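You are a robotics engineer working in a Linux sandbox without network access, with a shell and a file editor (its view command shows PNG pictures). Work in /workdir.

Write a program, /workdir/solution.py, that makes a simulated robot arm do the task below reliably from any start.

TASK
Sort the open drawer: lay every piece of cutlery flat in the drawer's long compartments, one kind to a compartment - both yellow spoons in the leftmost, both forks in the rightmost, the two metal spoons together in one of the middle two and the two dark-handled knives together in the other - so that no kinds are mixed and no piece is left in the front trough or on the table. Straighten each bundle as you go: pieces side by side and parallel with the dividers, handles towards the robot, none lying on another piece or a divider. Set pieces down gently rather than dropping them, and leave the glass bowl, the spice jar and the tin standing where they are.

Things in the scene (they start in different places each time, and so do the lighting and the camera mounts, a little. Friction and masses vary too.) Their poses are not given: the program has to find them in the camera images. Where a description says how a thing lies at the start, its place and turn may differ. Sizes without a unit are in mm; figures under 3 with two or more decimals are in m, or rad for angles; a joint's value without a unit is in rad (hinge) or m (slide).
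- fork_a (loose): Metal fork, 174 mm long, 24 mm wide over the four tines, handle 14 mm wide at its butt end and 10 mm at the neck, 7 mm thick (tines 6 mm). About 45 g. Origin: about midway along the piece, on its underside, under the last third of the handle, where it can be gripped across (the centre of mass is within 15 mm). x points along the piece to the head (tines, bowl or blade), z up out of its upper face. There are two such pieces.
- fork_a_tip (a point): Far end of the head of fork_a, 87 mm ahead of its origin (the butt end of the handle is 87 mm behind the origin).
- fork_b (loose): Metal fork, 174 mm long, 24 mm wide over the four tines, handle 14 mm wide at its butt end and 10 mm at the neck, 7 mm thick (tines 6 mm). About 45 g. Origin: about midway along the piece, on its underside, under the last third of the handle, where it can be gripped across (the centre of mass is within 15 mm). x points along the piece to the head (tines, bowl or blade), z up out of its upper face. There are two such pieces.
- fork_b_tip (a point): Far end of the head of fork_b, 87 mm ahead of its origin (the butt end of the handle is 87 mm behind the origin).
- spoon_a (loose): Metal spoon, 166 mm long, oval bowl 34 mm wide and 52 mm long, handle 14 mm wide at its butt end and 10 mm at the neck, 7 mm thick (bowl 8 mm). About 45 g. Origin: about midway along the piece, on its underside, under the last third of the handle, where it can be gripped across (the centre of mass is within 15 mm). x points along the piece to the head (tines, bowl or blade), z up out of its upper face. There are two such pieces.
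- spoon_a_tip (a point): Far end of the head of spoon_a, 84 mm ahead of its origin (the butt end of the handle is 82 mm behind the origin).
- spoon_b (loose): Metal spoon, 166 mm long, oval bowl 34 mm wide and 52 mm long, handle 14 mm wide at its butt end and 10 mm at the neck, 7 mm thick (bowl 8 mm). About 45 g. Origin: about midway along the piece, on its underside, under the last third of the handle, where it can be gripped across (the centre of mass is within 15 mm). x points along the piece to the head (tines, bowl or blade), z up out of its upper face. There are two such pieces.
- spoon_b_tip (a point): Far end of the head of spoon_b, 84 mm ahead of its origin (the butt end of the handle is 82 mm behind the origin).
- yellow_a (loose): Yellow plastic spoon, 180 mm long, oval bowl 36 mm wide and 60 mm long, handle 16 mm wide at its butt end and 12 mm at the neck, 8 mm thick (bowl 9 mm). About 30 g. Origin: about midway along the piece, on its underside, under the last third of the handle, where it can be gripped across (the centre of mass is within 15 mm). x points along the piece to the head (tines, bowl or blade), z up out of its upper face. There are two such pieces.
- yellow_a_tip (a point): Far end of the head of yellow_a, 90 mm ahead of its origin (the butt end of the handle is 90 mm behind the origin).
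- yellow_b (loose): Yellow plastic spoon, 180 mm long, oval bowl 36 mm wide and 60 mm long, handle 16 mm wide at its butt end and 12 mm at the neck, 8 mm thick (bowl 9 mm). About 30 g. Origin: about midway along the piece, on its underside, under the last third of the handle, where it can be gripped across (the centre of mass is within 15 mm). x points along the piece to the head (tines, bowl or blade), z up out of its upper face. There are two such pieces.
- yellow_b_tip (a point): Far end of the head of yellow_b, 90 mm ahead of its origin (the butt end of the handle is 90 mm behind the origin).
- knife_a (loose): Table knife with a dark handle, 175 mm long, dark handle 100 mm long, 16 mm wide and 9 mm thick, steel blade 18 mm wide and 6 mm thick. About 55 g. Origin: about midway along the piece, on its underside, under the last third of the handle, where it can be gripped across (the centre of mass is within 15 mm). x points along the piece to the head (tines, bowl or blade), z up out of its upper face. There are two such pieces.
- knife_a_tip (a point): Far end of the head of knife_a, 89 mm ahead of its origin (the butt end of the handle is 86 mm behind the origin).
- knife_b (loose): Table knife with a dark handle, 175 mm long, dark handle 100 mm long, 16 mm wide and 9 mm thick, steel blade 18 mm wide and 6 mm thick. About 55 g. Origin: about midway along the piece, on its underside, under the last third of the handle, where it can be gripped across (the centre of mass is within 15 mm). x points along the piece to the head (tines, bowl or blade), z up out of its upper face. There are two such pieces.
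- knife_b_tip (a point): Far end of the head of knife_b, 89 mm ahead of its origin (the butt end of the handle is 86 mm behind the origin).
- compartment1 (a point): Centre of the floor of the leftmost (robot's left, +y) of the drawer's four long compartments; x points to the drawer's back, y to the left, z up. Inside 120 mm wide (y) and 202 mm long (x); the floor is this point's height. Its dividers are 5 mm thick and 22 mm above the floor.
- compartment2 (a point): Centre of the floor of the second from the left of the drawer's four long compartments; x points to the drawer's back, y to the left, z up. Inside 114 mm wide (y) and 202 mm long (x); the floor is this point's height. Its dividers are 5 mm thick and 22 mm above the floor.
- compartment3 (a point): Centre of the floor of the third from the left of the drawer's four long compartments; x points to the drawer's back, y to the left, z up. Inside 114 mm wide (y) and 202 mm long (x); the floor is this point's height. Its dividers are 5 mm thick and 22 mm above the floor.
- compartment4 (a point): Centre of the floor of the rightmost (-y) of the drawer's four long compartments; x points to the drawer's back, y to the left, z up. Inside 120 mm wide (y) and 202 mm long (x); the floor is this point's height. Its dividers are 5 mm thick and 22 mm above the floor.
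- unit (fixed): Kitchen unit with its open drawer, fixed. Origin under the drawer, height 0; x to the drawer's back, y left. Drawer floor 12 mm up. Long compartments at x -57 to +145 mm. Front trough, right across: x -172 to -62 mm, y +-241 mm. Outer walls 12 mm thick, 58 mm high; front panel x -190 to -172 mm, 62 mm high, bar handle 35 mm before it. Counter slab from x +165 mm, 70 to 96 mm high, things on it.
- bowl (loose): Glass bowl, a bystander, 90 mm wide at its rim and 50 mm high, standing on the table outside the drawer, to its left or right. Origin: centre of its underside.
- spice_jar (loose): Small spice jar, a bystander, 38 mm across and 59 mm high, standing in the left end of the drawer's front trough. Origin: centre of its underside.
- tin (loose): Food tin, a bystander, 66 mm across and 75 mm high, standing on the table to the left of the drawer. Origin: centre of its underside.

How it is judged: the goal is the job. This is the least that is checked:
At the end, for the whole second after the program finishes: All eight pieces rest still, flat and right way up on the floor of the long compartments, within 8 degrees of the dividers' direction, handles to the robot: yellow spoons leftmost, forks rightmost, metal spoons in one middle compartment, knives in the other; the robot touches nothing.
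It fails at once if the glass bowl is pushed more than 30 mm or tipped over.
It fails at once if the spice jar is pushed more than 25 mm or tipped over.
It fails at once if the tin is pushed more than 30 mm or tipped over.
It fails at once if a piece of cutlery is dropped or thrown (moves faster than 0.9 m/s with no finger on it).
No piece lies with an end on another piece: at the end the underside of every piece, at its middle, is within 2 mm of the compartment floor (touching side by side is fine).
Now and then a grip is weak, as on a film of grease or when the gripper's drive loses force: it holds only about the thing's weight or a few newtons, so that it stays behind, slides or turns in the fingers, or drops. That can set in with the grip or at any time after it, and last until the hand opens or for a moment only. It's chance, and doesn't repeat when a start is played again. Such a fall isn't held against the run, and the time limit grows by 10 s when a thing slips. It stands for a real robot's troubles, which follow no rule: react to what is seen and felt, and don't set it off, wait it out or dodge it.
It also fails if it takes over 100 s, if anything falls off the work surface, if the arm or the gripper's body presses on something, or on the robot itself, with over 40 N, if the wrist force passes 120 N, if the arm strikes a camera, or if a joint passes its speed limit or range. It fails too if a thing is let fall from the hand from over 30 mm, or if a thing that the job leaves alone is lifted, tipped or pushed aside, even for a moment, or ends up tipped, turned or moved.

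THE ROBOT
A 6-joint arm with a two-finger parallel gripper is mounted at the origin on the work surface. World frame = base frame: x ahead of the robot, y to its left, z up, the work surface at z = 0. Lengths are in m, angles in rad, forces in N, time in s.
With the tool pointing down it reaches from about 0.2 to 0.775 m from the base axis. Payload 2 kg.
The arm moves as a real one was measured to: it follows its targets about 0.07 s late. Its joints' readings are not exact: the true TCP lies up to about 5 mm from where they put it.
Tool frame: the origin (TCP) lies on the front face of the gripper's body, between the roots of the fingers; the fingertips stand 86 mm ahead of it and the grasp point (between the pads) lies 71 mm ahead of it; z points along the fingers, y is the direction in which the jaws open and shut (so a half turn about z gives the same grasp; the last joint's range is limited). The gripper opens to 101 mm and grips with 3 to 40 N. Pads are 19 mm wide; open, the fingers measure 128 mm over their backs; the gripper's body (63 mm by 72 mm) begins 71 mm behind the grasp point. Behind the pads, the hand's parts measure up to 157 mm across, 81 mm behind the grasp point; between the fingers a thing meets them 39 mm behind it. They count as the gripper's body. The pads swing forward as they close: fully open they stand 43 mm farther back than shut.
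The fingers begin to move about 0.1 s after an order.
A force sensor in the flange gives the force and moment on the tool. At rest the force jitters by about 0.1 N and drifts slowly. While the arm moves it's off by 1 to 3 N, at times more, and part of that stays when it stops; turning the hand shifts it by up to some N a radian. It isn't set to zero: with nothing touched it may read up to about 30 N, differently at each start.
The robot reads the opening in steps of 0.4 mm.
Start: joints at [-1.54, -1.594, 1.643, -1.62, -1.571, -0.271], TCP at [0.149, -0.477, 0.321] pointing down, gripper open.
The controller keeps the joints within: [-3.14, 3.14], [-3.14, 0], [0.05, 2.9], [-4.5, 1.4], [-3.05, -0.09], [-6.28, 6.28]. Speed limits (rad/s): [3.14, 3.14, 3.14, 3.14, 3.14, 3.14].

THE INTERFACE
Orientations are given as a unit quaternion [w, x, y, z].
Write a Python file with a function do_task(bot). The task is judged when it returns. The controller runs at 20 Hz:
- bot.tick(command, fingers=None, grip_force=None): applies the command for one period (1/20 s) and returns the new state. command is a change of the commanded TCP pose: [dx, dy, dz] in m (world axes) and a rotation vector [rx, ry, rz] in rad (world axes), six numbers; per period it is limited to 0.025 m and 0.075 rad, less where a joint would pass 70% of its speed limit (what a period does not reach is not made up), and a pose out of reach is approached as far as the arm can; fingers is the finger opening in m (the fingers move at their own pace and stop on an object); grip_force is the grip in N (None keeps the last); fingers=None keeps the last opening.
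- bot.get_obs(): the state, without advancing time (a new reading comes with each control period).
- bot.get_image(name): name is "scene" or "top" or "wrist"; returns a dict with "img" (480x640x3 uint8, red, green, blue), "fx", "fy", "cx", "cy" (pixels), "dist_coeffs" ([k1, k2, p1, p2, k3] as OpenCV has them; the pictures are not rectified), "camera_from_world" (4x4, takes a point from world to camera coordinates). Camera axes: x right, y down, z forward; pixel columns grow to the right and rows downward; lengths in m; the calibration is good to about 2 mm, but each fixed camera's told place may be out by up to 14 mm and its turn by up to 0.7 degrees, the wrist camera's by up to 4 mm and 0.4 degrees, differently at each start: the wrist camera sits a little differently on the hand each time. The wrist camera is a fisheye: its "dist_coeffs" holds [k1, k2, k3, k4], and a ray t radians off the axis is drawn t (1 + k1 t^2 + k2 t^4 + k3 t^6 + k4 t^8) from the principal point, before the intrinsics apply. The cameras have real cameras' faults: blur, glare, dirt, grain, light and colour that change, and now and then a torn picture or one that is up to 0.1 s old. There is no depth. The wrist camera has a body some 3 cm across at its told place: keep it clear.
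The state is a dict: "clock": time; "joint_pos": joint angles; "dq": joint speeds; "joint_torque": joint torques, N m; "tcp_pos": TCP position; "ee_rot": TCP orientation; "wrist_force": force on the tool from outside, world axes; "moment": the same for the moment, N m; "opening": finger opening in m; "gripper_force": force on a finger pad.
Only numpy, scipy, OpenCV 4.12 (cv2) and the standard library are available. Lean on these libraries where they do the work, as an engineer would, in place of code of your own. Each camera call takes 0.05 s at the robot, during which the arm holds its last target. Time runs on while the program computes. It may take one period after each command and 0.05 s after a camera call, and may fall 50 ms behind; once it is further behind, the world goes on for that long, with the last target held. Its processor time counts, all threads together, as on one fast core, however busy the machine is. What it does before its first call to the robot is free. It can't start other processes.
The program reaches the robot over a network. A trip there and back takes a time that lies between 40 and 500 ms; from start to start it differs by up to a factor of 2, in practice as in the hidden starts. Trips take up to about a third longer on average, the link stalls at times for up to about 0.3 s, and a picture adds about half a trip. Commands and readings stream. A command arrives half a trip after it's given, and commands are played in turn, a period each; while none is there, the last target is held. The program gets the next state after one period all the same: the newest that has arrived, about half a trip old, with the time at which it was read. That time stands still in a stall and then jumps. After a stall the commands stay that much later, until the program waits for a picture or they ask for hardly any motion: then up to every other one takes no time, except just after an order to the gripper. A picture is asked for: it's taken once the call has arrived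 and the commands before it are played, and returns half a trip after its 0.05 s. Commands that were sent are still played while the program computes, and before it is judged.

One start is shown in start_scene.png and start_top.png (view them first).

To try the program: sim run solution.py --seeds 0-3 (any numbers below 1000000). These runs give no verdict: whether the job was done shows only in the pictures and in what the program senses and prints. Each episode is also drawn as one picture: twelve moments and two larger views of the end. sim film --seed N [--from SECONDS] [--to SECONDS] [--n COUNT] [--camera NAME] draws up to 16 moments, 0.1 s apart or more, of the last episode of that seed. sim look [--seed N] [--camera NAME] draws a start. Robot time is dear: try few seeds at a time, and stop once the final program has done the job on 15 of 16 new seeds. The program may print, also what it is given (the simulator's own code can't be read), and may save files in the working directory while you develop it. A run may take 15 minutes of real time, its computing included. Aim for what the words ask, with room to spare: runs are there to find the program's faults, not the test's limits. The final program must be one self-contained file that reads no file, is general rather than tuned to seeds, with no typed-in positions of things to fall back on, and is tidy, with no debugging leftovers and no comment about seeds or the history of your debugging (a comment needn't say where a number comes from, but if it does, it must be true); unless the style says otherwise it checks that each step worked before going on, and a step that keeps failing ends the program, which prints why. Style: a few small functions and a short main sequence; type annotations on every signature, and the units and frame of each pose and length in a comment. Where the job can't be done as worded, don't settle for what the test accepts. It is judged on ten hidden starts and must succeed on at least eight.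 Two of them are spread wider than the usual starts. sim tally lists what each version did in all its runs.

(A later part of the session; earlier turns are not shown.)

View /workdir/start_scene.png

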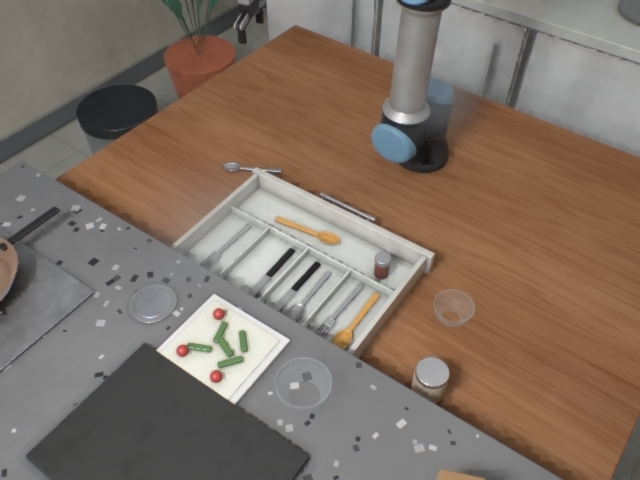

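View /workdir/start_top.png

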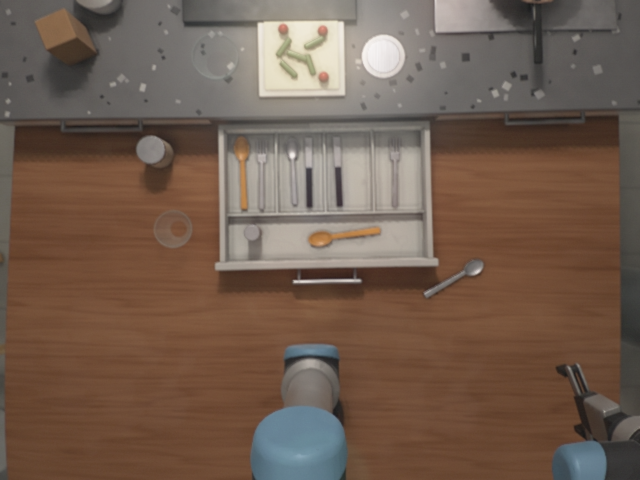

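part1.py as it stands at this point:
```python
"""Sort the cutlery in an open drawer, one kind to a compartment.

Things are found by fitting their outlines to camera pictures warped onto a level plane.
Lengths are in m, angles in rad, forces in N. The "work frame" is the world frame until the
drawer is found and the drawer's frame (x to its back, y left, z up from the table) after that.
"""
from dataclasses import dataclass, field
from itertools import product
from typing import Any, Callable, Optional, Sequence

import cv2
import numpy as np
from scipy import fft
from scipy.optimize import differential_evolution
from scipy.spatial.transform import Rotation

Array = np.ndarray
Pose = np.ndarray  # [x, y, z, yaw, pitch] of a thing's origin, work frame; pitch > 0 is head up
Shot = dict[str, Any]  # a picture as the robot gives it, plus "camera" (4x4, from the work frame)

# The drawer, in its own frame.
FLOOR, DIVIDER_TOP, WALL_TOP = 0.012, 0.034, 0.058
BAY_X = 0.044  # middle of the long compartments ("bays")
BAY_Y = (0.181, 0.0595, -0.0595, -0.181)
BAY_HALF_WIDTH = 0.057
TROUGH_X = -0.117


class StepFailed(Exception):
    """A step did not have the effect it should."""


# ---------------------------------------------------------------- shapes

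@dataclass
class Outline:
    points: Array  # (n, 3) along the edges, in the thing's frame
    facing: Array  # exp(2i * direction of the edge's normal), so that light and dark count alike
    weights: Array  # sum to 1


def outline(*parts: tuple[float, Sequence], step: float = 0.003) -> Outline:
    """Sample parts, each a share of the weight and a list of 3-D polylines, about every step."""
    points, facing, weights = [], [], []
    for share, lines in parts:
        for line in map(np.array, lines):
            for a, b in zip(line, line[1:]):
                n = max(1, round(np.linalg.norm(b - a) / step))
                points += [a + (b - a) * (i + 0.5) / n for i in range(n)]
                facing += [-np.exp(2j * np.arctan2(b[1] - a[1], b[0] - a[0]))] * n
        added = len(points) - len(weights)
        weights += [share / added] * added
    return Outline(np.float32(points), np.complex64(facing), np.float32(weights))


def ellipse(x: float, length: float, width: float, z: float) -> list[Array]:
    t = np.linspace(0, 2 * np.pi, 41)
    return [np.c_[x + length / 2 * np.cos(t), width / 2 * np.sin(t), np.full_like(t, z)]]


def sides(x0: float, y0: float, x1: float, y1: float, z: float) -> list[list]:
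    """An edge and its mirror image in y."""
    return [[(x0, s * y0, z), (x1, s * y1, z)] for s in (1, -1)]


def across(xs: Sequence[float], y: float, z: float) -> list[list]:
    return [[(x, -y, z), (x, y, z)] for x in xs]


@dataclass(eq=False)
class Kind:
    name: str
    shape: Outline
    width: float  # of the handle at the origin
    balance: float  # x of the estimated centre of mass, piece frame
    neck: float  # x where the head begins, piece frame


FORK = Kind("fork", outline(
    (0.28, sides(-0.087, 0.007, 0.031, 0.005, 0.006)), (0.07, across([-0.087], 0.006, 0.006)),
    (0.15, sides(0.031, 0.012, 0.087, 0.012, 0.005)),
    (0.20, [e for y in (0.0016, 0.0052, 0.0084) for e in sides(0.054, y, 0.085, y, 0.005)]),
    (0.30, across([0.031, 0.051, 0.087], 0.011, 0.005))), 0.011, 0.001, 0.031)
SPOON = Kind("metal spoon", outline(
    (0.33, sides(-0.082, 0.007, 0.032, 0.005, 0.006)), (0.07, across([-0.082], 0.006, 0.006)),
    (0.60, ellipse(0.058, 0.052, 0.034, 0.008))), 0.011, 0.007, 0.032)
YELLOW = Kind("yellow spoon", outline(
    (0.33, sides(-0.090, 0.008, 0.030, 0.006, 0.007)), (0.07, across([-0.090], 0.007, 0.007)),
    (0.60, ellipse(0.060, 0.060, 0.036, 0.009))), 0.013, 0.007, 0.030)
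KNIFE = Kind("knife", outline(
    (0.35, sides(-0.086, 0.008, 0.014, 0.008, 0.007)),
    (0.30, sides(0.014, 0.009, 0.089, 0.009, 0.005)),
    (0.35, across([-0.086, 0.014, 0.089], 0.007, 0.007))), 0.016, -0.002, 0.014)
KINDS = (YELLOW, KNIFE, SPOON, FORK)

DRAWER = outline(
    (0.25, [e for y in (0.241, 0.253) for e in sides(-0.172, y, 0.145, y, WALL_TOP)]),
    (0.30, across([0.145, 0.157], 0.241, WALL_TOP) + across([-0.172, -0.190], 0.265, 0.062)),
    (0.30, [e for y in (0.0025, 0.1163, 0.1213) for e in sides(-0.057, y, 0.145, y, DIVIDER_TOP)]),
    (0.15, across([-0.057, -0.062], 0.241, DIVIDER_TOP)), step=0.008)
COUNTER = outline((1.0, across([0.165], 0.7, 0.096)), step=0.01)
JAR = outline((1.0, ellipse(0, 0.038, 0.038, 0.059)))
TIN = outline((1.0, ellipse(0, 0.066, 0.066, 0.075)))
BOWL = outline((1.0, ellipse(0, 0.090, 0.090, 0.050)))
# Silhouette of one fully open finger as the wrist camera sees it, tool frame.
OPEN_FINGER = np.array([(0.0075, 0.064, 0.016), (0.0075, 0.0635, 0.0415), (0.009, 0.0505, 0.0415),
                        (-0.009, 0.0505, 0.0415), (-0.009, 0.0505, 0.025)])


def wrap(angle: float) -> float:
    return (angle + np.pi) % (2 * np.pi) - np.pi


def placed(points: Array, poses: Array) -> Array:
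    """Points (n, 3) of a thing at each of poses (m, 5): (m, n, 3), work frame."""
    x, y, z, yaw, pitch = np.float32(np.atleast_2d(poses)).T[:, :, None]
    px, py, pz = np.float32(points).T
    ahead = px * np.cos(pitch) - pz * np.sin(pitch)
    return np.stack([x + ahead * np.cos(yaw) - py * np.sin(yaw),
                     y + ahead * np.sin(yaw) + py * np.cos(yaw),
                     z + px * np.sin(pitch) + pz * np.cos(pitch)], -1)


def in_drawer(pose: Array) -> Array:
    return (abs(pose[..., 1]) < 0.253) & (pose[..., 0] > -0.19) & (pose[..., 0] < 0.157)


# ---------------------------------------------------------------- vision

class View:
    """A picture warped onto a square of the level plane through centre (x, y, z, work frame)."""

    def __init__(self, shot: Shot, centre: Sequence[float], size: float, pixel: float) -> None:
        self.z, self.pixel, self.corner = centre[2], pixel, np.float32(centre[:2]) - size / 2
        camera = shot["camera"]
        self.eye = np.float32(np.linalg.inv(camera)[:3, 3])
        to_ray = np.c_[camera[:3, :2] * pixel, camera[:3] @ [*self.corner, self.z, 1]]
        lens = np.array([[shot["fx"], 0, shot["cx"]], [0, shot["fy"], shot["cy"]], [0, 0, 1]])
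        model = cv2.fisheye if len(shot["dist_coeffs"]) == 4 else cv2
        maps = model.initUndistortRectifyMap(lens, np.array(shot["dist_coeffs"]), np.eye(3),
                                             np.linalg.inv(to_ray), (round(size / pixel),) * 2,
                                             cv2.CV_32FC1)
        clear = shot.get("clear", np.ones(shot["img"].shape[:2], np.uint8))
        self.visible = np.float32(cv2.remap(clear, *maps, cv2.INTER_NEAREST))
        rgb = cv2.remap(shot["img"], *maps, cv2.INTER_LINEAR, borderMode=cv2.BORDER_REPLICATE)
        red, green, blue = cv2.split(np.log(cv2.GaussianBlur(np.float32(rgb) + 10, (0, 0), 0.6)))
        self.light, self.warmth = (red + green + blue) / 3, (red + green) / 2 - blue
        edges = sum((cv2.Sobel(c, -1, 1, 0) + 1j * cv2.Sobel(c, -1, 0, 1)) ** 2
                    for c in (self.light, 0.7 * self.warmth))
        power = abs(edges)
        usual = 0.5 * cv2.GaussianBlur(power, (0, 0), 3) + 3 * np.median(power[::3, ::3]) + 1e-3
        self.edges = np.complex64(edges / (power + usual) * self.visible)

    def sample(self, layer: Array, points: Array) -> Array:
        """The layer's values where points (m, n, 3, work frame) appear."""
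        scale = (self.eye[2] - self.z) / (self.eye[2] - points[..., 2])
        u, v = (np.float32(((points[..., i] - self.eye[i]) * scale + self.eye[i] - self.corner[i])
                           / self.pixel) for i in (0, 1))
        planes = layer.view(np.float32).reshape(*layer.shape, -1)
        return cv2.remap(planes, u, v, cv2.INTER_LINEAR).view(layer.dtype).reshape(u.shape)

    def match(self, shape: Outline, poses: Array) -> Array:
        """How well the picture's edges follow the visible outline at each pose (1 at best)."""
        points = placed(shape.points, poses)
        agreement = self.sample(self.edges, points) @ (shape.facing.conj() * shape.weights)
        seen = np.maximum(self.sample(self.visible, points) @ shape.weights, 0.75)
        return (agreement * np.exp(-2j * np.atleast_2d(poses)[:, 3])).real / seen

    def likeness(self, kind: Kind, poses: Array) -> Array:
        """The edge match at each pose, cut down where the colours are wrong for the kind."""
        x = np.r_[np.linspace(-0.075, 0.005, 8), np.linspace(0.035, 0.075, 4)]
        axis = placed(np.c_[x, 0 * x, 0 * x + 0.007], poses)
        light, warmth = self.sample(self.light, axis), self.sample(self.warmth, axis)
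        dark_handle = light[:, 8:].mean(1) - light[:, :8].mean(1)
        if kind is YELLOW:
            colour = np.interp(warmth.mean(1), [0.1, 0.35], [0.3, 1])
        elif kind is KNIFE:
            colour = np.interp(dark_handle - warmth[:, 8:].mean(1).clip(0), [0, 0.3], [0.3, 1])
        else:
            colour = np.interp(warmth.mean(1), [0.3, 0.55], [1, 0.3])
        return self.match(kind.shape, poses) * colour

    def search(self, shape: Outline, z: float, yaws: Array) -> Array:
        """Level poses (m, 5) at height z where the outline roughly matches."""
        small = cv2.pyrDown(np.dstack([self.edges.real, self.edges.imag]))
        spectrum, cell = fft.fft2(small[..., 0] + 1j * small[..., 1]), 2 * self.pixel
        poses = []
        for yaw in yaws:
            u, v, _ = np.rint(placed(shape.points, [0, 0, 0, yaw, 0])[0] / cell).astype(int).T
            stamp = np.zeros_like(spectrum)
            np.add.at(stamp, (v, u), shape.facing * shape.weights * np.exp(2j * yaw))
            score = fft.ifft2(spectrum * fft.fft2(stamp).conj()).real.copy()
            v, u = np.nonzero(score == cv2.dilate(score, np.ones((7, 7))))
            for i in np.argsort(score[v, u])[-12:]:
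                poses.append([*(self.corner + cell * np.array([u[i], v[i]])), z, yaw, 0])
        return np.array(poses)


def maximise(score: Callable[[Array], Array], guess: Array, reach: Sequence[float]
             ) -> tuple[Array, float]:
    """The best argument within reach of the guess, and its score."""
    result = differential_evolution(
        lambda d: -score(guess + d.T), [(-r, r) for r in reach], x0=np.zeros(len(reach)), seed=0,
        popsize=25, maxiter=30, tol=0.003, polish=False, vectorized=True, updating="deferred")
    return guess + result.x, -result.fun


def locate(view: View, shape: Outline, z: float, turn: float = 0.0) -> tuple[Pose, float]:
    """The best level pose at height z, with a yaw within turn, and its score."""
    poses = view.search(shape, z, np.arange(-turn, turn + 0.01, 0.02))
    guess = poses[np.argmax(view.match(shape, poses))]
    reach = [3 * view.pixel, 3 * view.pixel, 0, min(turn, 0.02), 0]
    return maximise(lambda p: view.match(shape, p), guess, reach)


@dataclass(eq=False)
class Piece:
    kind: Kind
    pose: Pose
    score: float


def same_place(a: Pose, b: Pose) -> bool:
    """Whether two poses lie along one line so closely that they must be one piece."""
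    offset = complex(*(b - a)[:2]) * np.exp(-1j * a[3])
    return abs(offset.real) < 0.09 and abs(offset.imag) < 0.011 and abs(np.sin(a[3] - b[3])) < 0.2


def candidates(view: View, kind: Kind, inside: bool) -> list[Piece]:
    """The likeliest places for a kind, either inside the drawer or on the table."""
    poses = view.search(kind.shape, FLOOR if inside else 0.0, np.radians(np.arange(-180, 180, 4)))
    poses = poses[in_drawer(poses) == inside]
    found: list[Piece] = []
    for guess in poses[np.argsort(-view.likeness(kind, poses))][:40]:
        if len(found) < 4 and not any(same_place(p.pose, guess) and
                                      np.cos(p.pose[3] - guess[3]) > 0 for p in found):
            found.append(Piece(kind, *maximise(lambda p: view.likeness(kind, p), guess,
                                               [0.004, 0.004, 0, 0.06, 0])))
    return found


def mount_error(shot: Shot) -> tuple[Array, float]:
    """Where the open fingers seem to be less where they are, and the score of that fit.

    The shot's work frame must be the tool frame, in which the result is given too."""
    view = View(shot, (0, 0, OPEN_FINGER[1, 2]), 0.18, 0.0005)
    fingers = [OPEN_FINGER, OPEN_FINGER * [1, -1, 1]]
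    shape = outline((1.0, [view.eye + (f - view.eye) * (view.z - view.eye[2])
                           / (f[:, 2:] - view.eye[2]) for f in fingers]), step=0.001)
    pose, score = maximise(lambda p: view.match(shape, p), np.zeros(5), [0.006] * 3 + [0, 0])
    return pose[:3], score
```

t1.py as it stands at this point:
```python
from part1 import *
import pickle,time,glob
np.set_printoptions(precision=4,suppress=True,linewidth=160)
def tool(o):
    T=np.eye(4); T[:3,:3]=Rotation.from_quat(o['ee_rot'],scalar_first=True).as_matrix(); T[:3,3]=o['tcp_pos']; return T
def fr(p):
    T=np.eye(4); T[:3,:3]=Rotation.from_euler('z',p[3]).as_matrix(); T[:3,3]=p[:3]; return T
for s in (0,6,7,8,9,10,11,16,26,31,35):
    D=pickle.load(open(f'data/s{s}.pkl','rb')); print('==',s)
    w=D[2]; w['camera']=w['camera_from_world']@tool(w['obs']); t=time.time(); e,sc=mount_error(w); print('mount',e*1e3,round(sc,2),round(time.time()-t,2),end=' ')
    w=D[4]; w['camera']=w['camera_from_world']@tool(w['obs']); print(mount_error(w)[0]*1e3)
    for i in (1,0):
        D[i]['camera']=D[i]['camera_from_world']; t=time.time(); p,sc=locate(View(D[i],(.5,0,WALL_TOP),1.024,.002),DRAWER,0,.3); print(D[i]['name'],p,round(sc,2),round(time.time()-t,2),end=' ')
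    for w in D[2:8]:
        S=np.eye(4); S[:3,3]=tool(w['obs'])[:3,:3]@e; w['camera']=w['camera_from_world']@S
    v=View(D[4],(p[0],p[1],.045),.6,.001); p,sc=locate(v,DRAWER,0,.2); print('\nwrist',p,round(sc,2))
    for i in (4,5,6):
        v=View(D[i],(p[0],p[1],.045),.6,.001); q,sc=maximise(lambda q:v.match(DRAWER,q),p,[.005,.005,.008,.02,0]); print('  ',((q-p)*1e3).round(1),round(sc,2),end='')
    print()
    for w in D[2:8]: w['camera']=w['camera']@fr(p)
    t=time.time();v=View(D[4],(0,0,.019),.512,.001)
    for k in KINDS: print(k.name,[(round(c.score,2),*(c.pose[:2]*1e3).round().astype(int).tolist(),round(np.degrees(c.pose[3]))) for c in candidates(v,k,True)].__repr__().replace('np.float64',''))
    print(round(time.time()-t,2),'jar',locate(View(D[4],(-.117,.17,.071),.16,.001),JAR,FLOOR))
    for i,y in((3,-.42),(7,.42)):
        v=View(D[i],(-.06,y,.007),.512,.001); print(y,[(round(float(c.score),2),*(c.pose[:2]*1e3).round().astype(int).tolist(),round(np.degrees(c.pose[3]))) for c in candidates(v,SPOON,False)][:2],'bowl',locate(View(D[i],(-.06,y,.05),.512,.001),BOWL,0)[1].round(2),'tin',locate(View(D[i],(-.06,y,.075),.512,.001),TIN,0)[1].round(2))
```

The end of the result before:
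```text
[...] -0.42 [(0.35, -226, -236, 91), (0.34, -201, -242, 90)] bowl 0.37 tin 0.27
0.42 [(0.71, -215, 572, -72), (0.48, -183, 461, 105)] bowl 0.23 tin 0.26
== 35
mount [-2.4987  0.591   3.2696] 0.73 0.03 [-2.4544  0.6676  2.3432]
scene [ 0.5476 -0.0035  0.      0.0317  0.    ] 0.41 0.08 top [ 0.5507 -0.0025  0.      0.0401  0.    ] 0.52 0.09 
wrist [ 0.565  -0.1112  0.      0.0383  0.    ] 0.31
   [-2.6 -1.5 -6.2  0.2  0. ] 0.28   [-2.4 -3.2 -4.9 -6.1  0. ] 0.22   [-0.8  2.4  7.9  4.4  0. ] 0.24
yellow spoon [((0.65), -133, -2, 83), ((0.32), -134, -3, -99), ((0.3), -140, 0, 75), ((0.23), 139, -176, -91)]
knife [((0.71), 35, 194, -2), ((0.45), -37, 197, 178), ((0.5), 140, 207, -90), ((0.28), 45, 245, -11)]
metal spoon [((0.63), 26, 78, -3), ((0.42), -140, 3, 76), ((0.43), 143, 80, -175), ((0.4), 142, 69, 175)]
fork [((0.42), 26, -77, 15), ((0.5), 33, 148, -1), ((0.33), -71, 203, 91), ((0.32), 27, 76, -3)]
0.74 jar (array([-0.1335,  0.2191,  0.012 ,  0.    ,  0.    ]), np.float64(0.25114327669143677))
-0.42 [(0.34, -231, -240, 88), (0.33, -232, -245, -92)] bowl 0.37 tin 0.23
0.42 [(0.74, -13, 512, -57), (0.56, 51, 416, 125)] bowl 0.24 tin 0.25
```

```bash
cd /workdir; python3 - <<'E'
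s=open('part1.py').read()
s=s.replace("""        self.edges = np.complex64(edges / (power + usual) * self.visible)
""","""        edges = edges / (power + usual) * self.visible
        edges = np.float32(np.dstack([edges.real, edges.imag]))
        self.edges = 0.7 * (edges + cv2.GaussianBlur(edges, (0, 0), 2))  # as Outline.facing
""")
s=s.replace(s[s.index("    def sample("):s.index("    def match(")],'''    def pixels(self, points: Array) -> Array:
        """Where points (..., 3, work frame) appear in the view."""
        ray = points - self.eye
        spot = self.eye[:2] + ray[..., :2] * (self.z - self.eye[2]) / ray[..., 2:]
        return np.float32((spot - self.corner) / self.pixel)

    def sample(self, layer: Array, points: Array) -> Array:
        return cv2.remap(layer, self.pixels(points), None, cv2.INTER_LINEAR)

    def erase(self, shape: Outline, pose: Pose, radius: float) -> None:
        """Remove the edges that a known thing accounts for, leaving those that cross them."""
        known = np.zeros_like(self.edges)
        for spot, facing in zip(np.rint(self.pixels(placed(shape.points, pose)[0])).astype(int),
                                shape.facing * np.exp(2j * pose[3])):
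            cv2.circle(known, spot, round(radius / self.pixel), (facing.real, facing.imag), -1)
        self.edges[(known * self.edges).sum(-1) > 0] = 0

''')
s=s.replace("""        agreement = self.sample(self.edges, points) @ (shape.facing.conj() * shape.weights)
""","""        edges = self.sample(self.edges, points).view(np.complex64)[..., 0]
        agreement = edges @ (shape.facing.conj() * shape.weights)
""")
s=s.replace("cv2.pyrDown(np.dstack([self.edges.real, self.edges.imag]))","cv2.pyrDown(self.edges)")
s=s.replace("""                poses.append([*(self.corner + cell * np.array([u[i], v[i]])), z, yaw, 0])
        return np.array(poses)""","""                x, y = self.corner + cell * np.array([u[i], v[i]])
                poses.append((score[v[i], u[i]], x, y, z, yaw, 0))
        return np.array(sorted(poses, reverse=True))[:, 1:]""").replace("roughly matches.","roughly matches, best first.")
s=s.replace("""    poses = view.search(shape, z, np.arange(-turn, turn + 0.01, 0.02))
    guess = poses[np.argmax(view.match(shape, poses))]
""","""    guess = view.search(shape, z, np.arange(-turn, turn + 0.005, 0.01))[0]
""").replace("DIVIDER_TOP)), step=0.008)","DIVIDER_TOP)), step=0.005)")
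open('part1.py','w').write(s)
s=open('t1.py').read()
s=s.replace("    for k in KINDS: print(k.name,[(round(c.score,2),*(c.pose[:2]*1e3).round().astype(int).tolist(),round(np.degrees(c.pose[3]))) for c in candidates(v,k,True)].__repr__().replace('np.float64',''))",
"""    v.erase(DRAWER,np.zeros(5),.004)
    for k in KINDS:
        cs=sorted(candidates(v,k,True),key=lambda c:-c.score); L=[]
        for c in cs:
            c.score=float(v.likeness(k,c.pose)[0]); L.append((round(c.score,2),*(c.pose[:2]*1e3).round().astype(int).tolist(),round(np.degrees(c.pose[3]))))
            if c.score>.45: v.erase(k.shape,c.pose,.005)
        print(k.name,L[:3])""")
s=s.replace("        S=np.eye(4);","""        w['clear']=cv2.fillPoly(np.ones((480,640),np.uint8),[np.array([(75,480),(75,380),(120,365),(180,290),(235,290),(240,370),(470,370),(478,286),(535,286),(590,355),(640,365),(640,480)] if w['obs']['opening']>.09 else [(215,480),(220,310),(275,244),(430,244),(500,310),(555,480)])],0)
        S=np.eye(4);""").replace("print('mount',e*1e3,round(sc,2),round(time.time()-t,2),end=' ')","").replace("; print(mount_error(w)[0]*1e3)","")
open('t1.py','w').write(s)
E
OMP_NUM_THREADS=1 python3 t1.py
```

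```text
== 0
scene [ 0.5394  0.0035  0.     -0.0397  0.    ] 0.38 0.15 top [ 0.5668 -0.0075  0.     -0.0487  0.    ] 0.63 0.16 
wrist [ 0.5671 -0.0107  0.     -0.0376  0.    ] 0.45
   [-4.8 -0.4  8.  -2.1  0. ] 0.58   [-3.3 -4.3  4.4  3.3  0. ] 0.43   [-0.9  0.4  6.9  0.4  0. ] 0.37
yellow spoon [(0.86, -128, -8, 88), (0.74, 31, 209, -3), (0.16, 31, 208, 173)]
knife [(0.76, 35, -31, 0), (0.73, 32, 40, 3), (-0.01, -38, -31, -180)]
metal spoon [(0.61, 34, 83, -3), (0.49, 50, 248, 170), (-0.02, 148, 61, 163)]
fork [(0.52, 34, -162, 8), (0.43, 25, 152, 1), (0.32, -177, 34, -91)]
0.89 jar (array([-0.1368,  0.2147,  0.012 ,  0.    ,  0.    ]), np.float64(0.7941760070114128))
-0.42 [(0.82, -67, -415, 141), (0.5, -155, -340, -41)] bowl 0.32 tin 0.14
0.42 [(0.39, -138, 341, 87), (0.37, -115, 341, 92)] bowl 0.9 tin 0.42
== 6
scene [0.57   0.0069 0.     0.0007 0.    ] 0.53 0.19 top [ 0.5518 -0.0104  0.     -0.0045  0.    ] 0.61 0.15 
wrist [ 0.5518  0.0008  0.     -0.0079  0.    ] 0.5
   [-0.2 -4.3 -0.4 -0.7  0. ] 0.75   [ 0.6 -4.1 -0.5  1.3  0. ] 0.58   [-0.5 -4.2 -0.6 -2.   0. ] 0.5
yellow spoon [(0.81, 46, 193, 2), (0.76, -107, -28, -90), (0.16, -108, -27, 93)]
knife [(0.7, 45, 148, 2), (0.68, 38, 81, -1), (-0.02, -27, 145, -178)]
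metal spoon [(0.61, 39, -44, 2), (0.03, 41, -53, 13), (0.07, 41, -32, -13)]
fork [(0.51, 48, -180, -6), (0.46, 44, 31, -2), (0.06, 45, 26, 9)]
0.91 jar (array([-0.1175,  0.2044,  0.012 ,  0.    ,  0.    ]), np.float64(0.6622552871704102))
-0.42 [(0.34, -90, -322, -90), (0.31, -90, -342, 88)] bowl 0.66 tin 0.31
0.42 [(0.74, -182, 379, -39), (0.56, -186, 372, -31)] bowl 0.34 tin 0.71
== 7
scene [ 0.5629  0.0379  0.     -0.0229  0.    ] 0.37 0.17 top [ 0.5571  0.0134  0.     -0.0144  0.    ] 0.61 0.19 
wrist [ 0.5538  0.0224  0.     -0.0194  0.    ] 0.53
   [-0.2 -4.9 -0.5  0.1  0. ] 0.83   [ 1.  -4.1 -0.7  1.3  0. ] 0.59   [ 0.6 -4.3 -0.2 -1.1  0. ] 0.61
yellow spoon [(0.81, -119, -35, -87), (0.79, 46, 194, -1), (0.1, -116, -34, 89)]
knife [(0.74, 40, 77, 3), (0.7, 40, 147, 3), (-0.01, -32, 144, -178)]
metal spoon [(0.59, 48, -39, 0), (0.45, -180, 233, -43), (0.42, -172, 239, -53)]
fork [(0.56, 38, 32, -2), (0.5, 40, -173, 12), (0.3, -26, 229, -174)]
0.84 jar (array([-0.1131,  0.1701,  0.012 ,  0.    ,  0.    ]), np.float64(0.671619176864624))
-0.42 [(0.8, -130, -448, 94), (0.59, -135, -332, -89)] bowl 0.28 tin 0.17
0.42 [(0.37, 6, 465, -86), (0.35, 20, 462, -100)] bowl 0.82 tin 0.58
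== 8
scene [0.5678 0.029  0.     0.0162 0.    ] 0.54 0.15 top [0.5525 0.0121 0.     0.0169 0.    ] 0.71 0.17 
wrist [0.5601 0.0309 0.     0.0198 0.    ] 0.47
   [-0.1  0.3 -1.2 -1.4  0. ] 0.49   [-1.2 -0.7 -7.3  3.8  0. ] 0.36   [-3.7  4.8 -5.4 -2.8  0. ] 0.41
yellow spoon [(0.8, -132, -43, 98), (0.79, 28, 190, -1), (0.02, -148, 77, -83)]
knife [(0.84, 27, -47, 0), (0.77, 35, 141, 0), (0.44, 43, -252, 7)]
metal spoon [(0.69, 31, 71, 0), (0.1, 29, 62, 9), (-0.02, 147, 72, -180)]
fork [(0.55, 33, -192, -4), (0.51, 25, 25, 0), (0.31, -109, -242, 5)]
0.94 jar (array([-0.1357,  0.1891,  0.012 ,  0.    ,  0.    ]), np.float64(0.6069281101226807))
-0.42 [(0.41, -68, -474, 87), (0.38, -78, -468, -92)] bowl 0.57 tin 0.29
0.42 [(0.84, -75, 385, 143), (0.47, -166, 456, -39)] bowl 0.27 tin 0.52
== 9
scene [0.5643 0.01   0.     0.0285 0.    ] 0.54 0.2 top [ 0.579  -0.0053  0.      0.0136  0.    ] 0.4 0.16 
wrist [ 0.5742 -0.0108  0.      0.0215  0.    ] 0.42
   [-0.2  4.3 -0.5  1.3  0. ] 0.63   [-1.4 -2.   7.  -1.3  0. ] 0.45   [-2.   4.9 -0.7  2.6  0. ] 0.44
yellow spoon [(0.83, -121, -110, 93), (0.8, 26, 205, -2), (0.11, -118, -112, -84)]
knife [(0.77, 35, 44, 0), (0.72, 25, 89, 2), (-0.03, -37, 44, -180)]
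metal spoon [(0.67, 31, -34, 1), (0.17, 32, -19, -10), (-0.05, 147, -28, -175)]
fork [(0.57, 33, -163, 15), (0.51, 28, 162, 3), (0.07, 34, -164, -165)]
0.87 jar (array([-0.1294,  0.2157,  0.012 ,  0.    ,  0.    ]), np.float64(0.8377684354782104))
-0.42 [(0.83, -167, -398, 168), (0.53, -281, -378, -9)] bowl 0.31 tin 0.3
0.42 [(0.5, -275, 597, -91), (0.47, -268, 600, 86)] bowl 0.56 tin 0.36
== 10
scene [ 0.5734  0.0177  0.     -0.029   0.    ] 0.55 0.15 top [ 0.5652 -0.0095  0.     -0.0328  0.    ] 0.67 0.14 
wrist [ 0.5748 -0.0145  0.     -0.0257  0.    ] 0.43
   [-0.   5.  -0.4 -1.2  0. ] 0.63   [-0.8 -1.5  8.  -0.1  0. ] 0.45   [ 0.5  5.  -0.7 -1.4  0. ] 0.47
yellow spoon [(0.83, -131, -2, 85), (0.79, 32, 210, -1), (0.26, -132, -3, -95)]
knife [(0.79, 32, 90, 3), (0.74, 28, 163, 1), (0.39, -89, -220, 7)]
metal spoon [(0.7, 28, -30, 2), (-0.03, 148, -28, -178), (0.06, 29, -22, -9)]
fork [(0.56, 31, -182, 13), (0.54, 30, 41, 2), (0.08, 31, 32, 7)]
0.85 jar (array([-0.1375,  0.2084,  0.012 ,  0.    ,  0.    ]), np.float64(0.8660619258880615))
-0.42 [(0.32, -146, -310, -82), (0.32, -9, -330, -90)] bowl 0.9 tin 0.4
0.42 [(0.42, -190, 419, -158), (0.37, -125, 524, -88)] bowl 0.25 tin 0.68
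== 11
scene [ 0.5414 -0.002   0.     -0.0422  0.    ] 0.47 0.17 top [ 0.5317 -0.0002  0.     -0.0335  0.    ] 0.31 0.14 
wrist [ 0.5559  0.0044  0.     -0.037   0.    ] 0.41
   [-0.5 -5.  -1.3 -1.4  0. ] 0.61   [-3.9 -1.1  3.4 -1.4  0. ] 0.43   [-1.1 -3.9  0.2  0.5  0. ] 0.43
yellow spoon [(0.86, 36, 196, 1), (0.72, -124, -111, 87), (0.07, 37, 204, -9)]
knife [(0.83, 31, -41, 0), (0.8, 28, 33, 2), (0.03, -40, -41, -180)]
metal spoon [(0.71, 32, 76, 2), (0.02, 153, 83, -175), (-0.03, 150, 91, -167)]
fork [(0.56, 25, -174, -13), (0.54, 35, 147, -1), (0.07, 35, 148, -179)]
0.87 jar (array([-0.1116,  0.1624,  0.012 ,  0.    ,  0.    ]), np.float64(0.4154195785522461))
-0.42 [(0.81, -28, -459, 52), (0.6, 45, -370, -132)] bowl 0.28 tin 0.31
0.42 [(0.31, -190, 161, 23), (0.32, -11, 253, 167)] bowl 0.85 tin 0.38
== 16
scene [ 0.574   0.03    0.     -0.0117  0.    ] 0.54 0.21 top [ 0.548  -0.01    0.     -0.0126  0.    ] 0.56 0.14 
wrist [ 0.5656  0.009   0.     -0.0149  0.    ] 0.45
   [-4.9 -4.4  8.  -1.4  0. ] 0.52   [ 0.5 -4.4  7.7 -0.   0. ] 0.43   [-1.7 -2.3  8.  -3.9  0. ] 0.36
yellow spoon [(0.85, -128, -35, 95), (0.79, 28, 192, 3), (0.15, 15, 193, 179)]
knife [(0.78, 32, -48, 0), (0.78, 28, 26, 1), (0.01, -40, -49, 179)]
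metal spoon [(0.69, 27, 75, 2), (0.01, 26, 82, -5), (0.05, 30, 65, 13)]
fork [(0.55, 35, 143, -1), (0.42, 24, -191, 164), (0.3, -187, 18, 89)]
0.94 jar (array([-0.1341,  0.1987,  0.012 ,  0.    ,  0.    ]), np.float64(0.5270808935165405))
-0.42 [(0.34, -120, -328, -88), (0.36, -177, -346, -92)] bowl 0.81 tin 0.43
0.42 [(0.74, -203, 343, -41), (0.55, -208, 337, -31)] bowl 0.29 tin 0.62
== 26
scene [0.5656 0.018  0.     0.0249 0.    ] 0.52 0.19 top [ 0.5386 -0.0053  0.      0.0069  0.    ] 0.73 0.16 
wrist [ 0.5507 -0.0037  0.      0.0125  0.    ] 0.57
   [-0.1 -4.3 -0.1 -1.3  0. ] 0.8   [ 1.6 -3.8 -0.1 -0.3  0. ] 0.6   [-0.4 -4.2  0.2 -2.2  0. ] 0.54
yellow spoon [(0.87, 45, 194, -1), (0.67, -116, -88, 88), (0.06, 47, 202, -10)]
knife [(0.75, 48, 78, 3), (0.74, 47, 29, -1), (-0.03, -24, 75, -178)]
metal spoon [(0.62, 44, -39, -2), (0.09, 47, -25, -18), (0.06, 45, -46, 9)]
fork [(0.57, 46, -182, -12), (0.53, 41, 155, 2), (0.08, 46, -186, -3)]
0.84 jar (array([-0.0882,  0.1554,  0.012 ,  0.    ,  0.    ]), np.float64(0.47816888491312665))
-0.42 [(0.42, -98, -340, -85), (0.43, -113, -340, -88)] bowl 0.72 tin 0.4
0.42 [(0.66, 15, 329, -24), (0.37, -38, 330, 93)] bowl 0.31 tin 0.33
== 31
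scene [ 0.5619 -0.0102  0.      0.0125  0.    ] 0.5 0.17 top [ 0.5802 -0.0146  0.     -0.0043  0.    ] 0.61 0.16 
wrist [ 0.5612 -0.012   0.     -0.0085  0.    ] 0.52
   [-0.6 -5.  -0.2  0.6  0. ] 0.74   [ 1.3 -3.8 -1.2  2.1  0. ] 0.6   [-1.6 -3.8  0.7  1.2  0. ] 0.47
yellow spoon [(0.82, 48, 194, 3), (0.66, -119, -13, -85), (0.05, 48, 202, -5)]
knife [(0.79, 44, 36, -1), (0.73, 45, 75, 3), (0.54, -48, -221, 89)]
metal spoon [(0.7, 41, -42, -2), (0.08, 43, -52, 10), (0.01, 158, -27, -163)]
fork [(0.53, 48, -199, -159), (0.47, 46, 151, 1), (0.13, -83, -236, 11)]
0.94 jar (array([-0.0916,  0.1713,  0.012 ,  0.    ,  0.    ]), np.float64(0.34343916177749634))
-0.42 [(0.4, -105, -343, 93), (0.37, -264, -342, -92)] bowl 0.42 tin 0.32
0.42 [(0.81, -204, 454, -72), (0.57, -171, 342, 104)] bowl 0.25 tin 0.33
== 35
scene [ 0.5478 -0.0034  0.      0.0325  0.    ] 0.53 0.15 top [ 0.5507 -0.0024  0.      0.0389  0.    ] 0.65 0.16 
wrist [0.5601 0.0066 0.     0.0377 0.    ] 0.39
   [ 0.1 -4.5 -0.4  0.5  0. ] 0.59   [ 1.  -4.4 -0.4 -1.4  0. ] 0.45   [ 0.3 -4.7 -1.   0.2  0. ] 0.4
yellow spoon [(0.83, 34, 200, -2), (0.79, -133, -120, 83), (0.08, 35, 190, 9)]
knife [(0.76, 35, 76, -2), (0.75, 32, 148, 3), (0.0, -37, 79, 178)]
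metal spoon [(0.72, 26, -40, -3), (-0.03, 143, -38, -176), (0.05, 29, -51, 9)]
fork [(0.55, 34, 30, -1), (0.47, 26, -195, 15), (0.03, 33, 21, 1)]
0.91 jar (array([-0.0964,  0.1747,  0.012 ,  0.    ,  0.    ]), np.float64(0.38922568795761625))
-0.42 [(0.45, -137, -340, -93), (0.39, -160, -340, -95)] bowl 0.42 tin 0.21
0.42 [(0.81, -13, 394, -57), (0.61, 52, 298, 126)] bowl 0.22 tin 0.32
```

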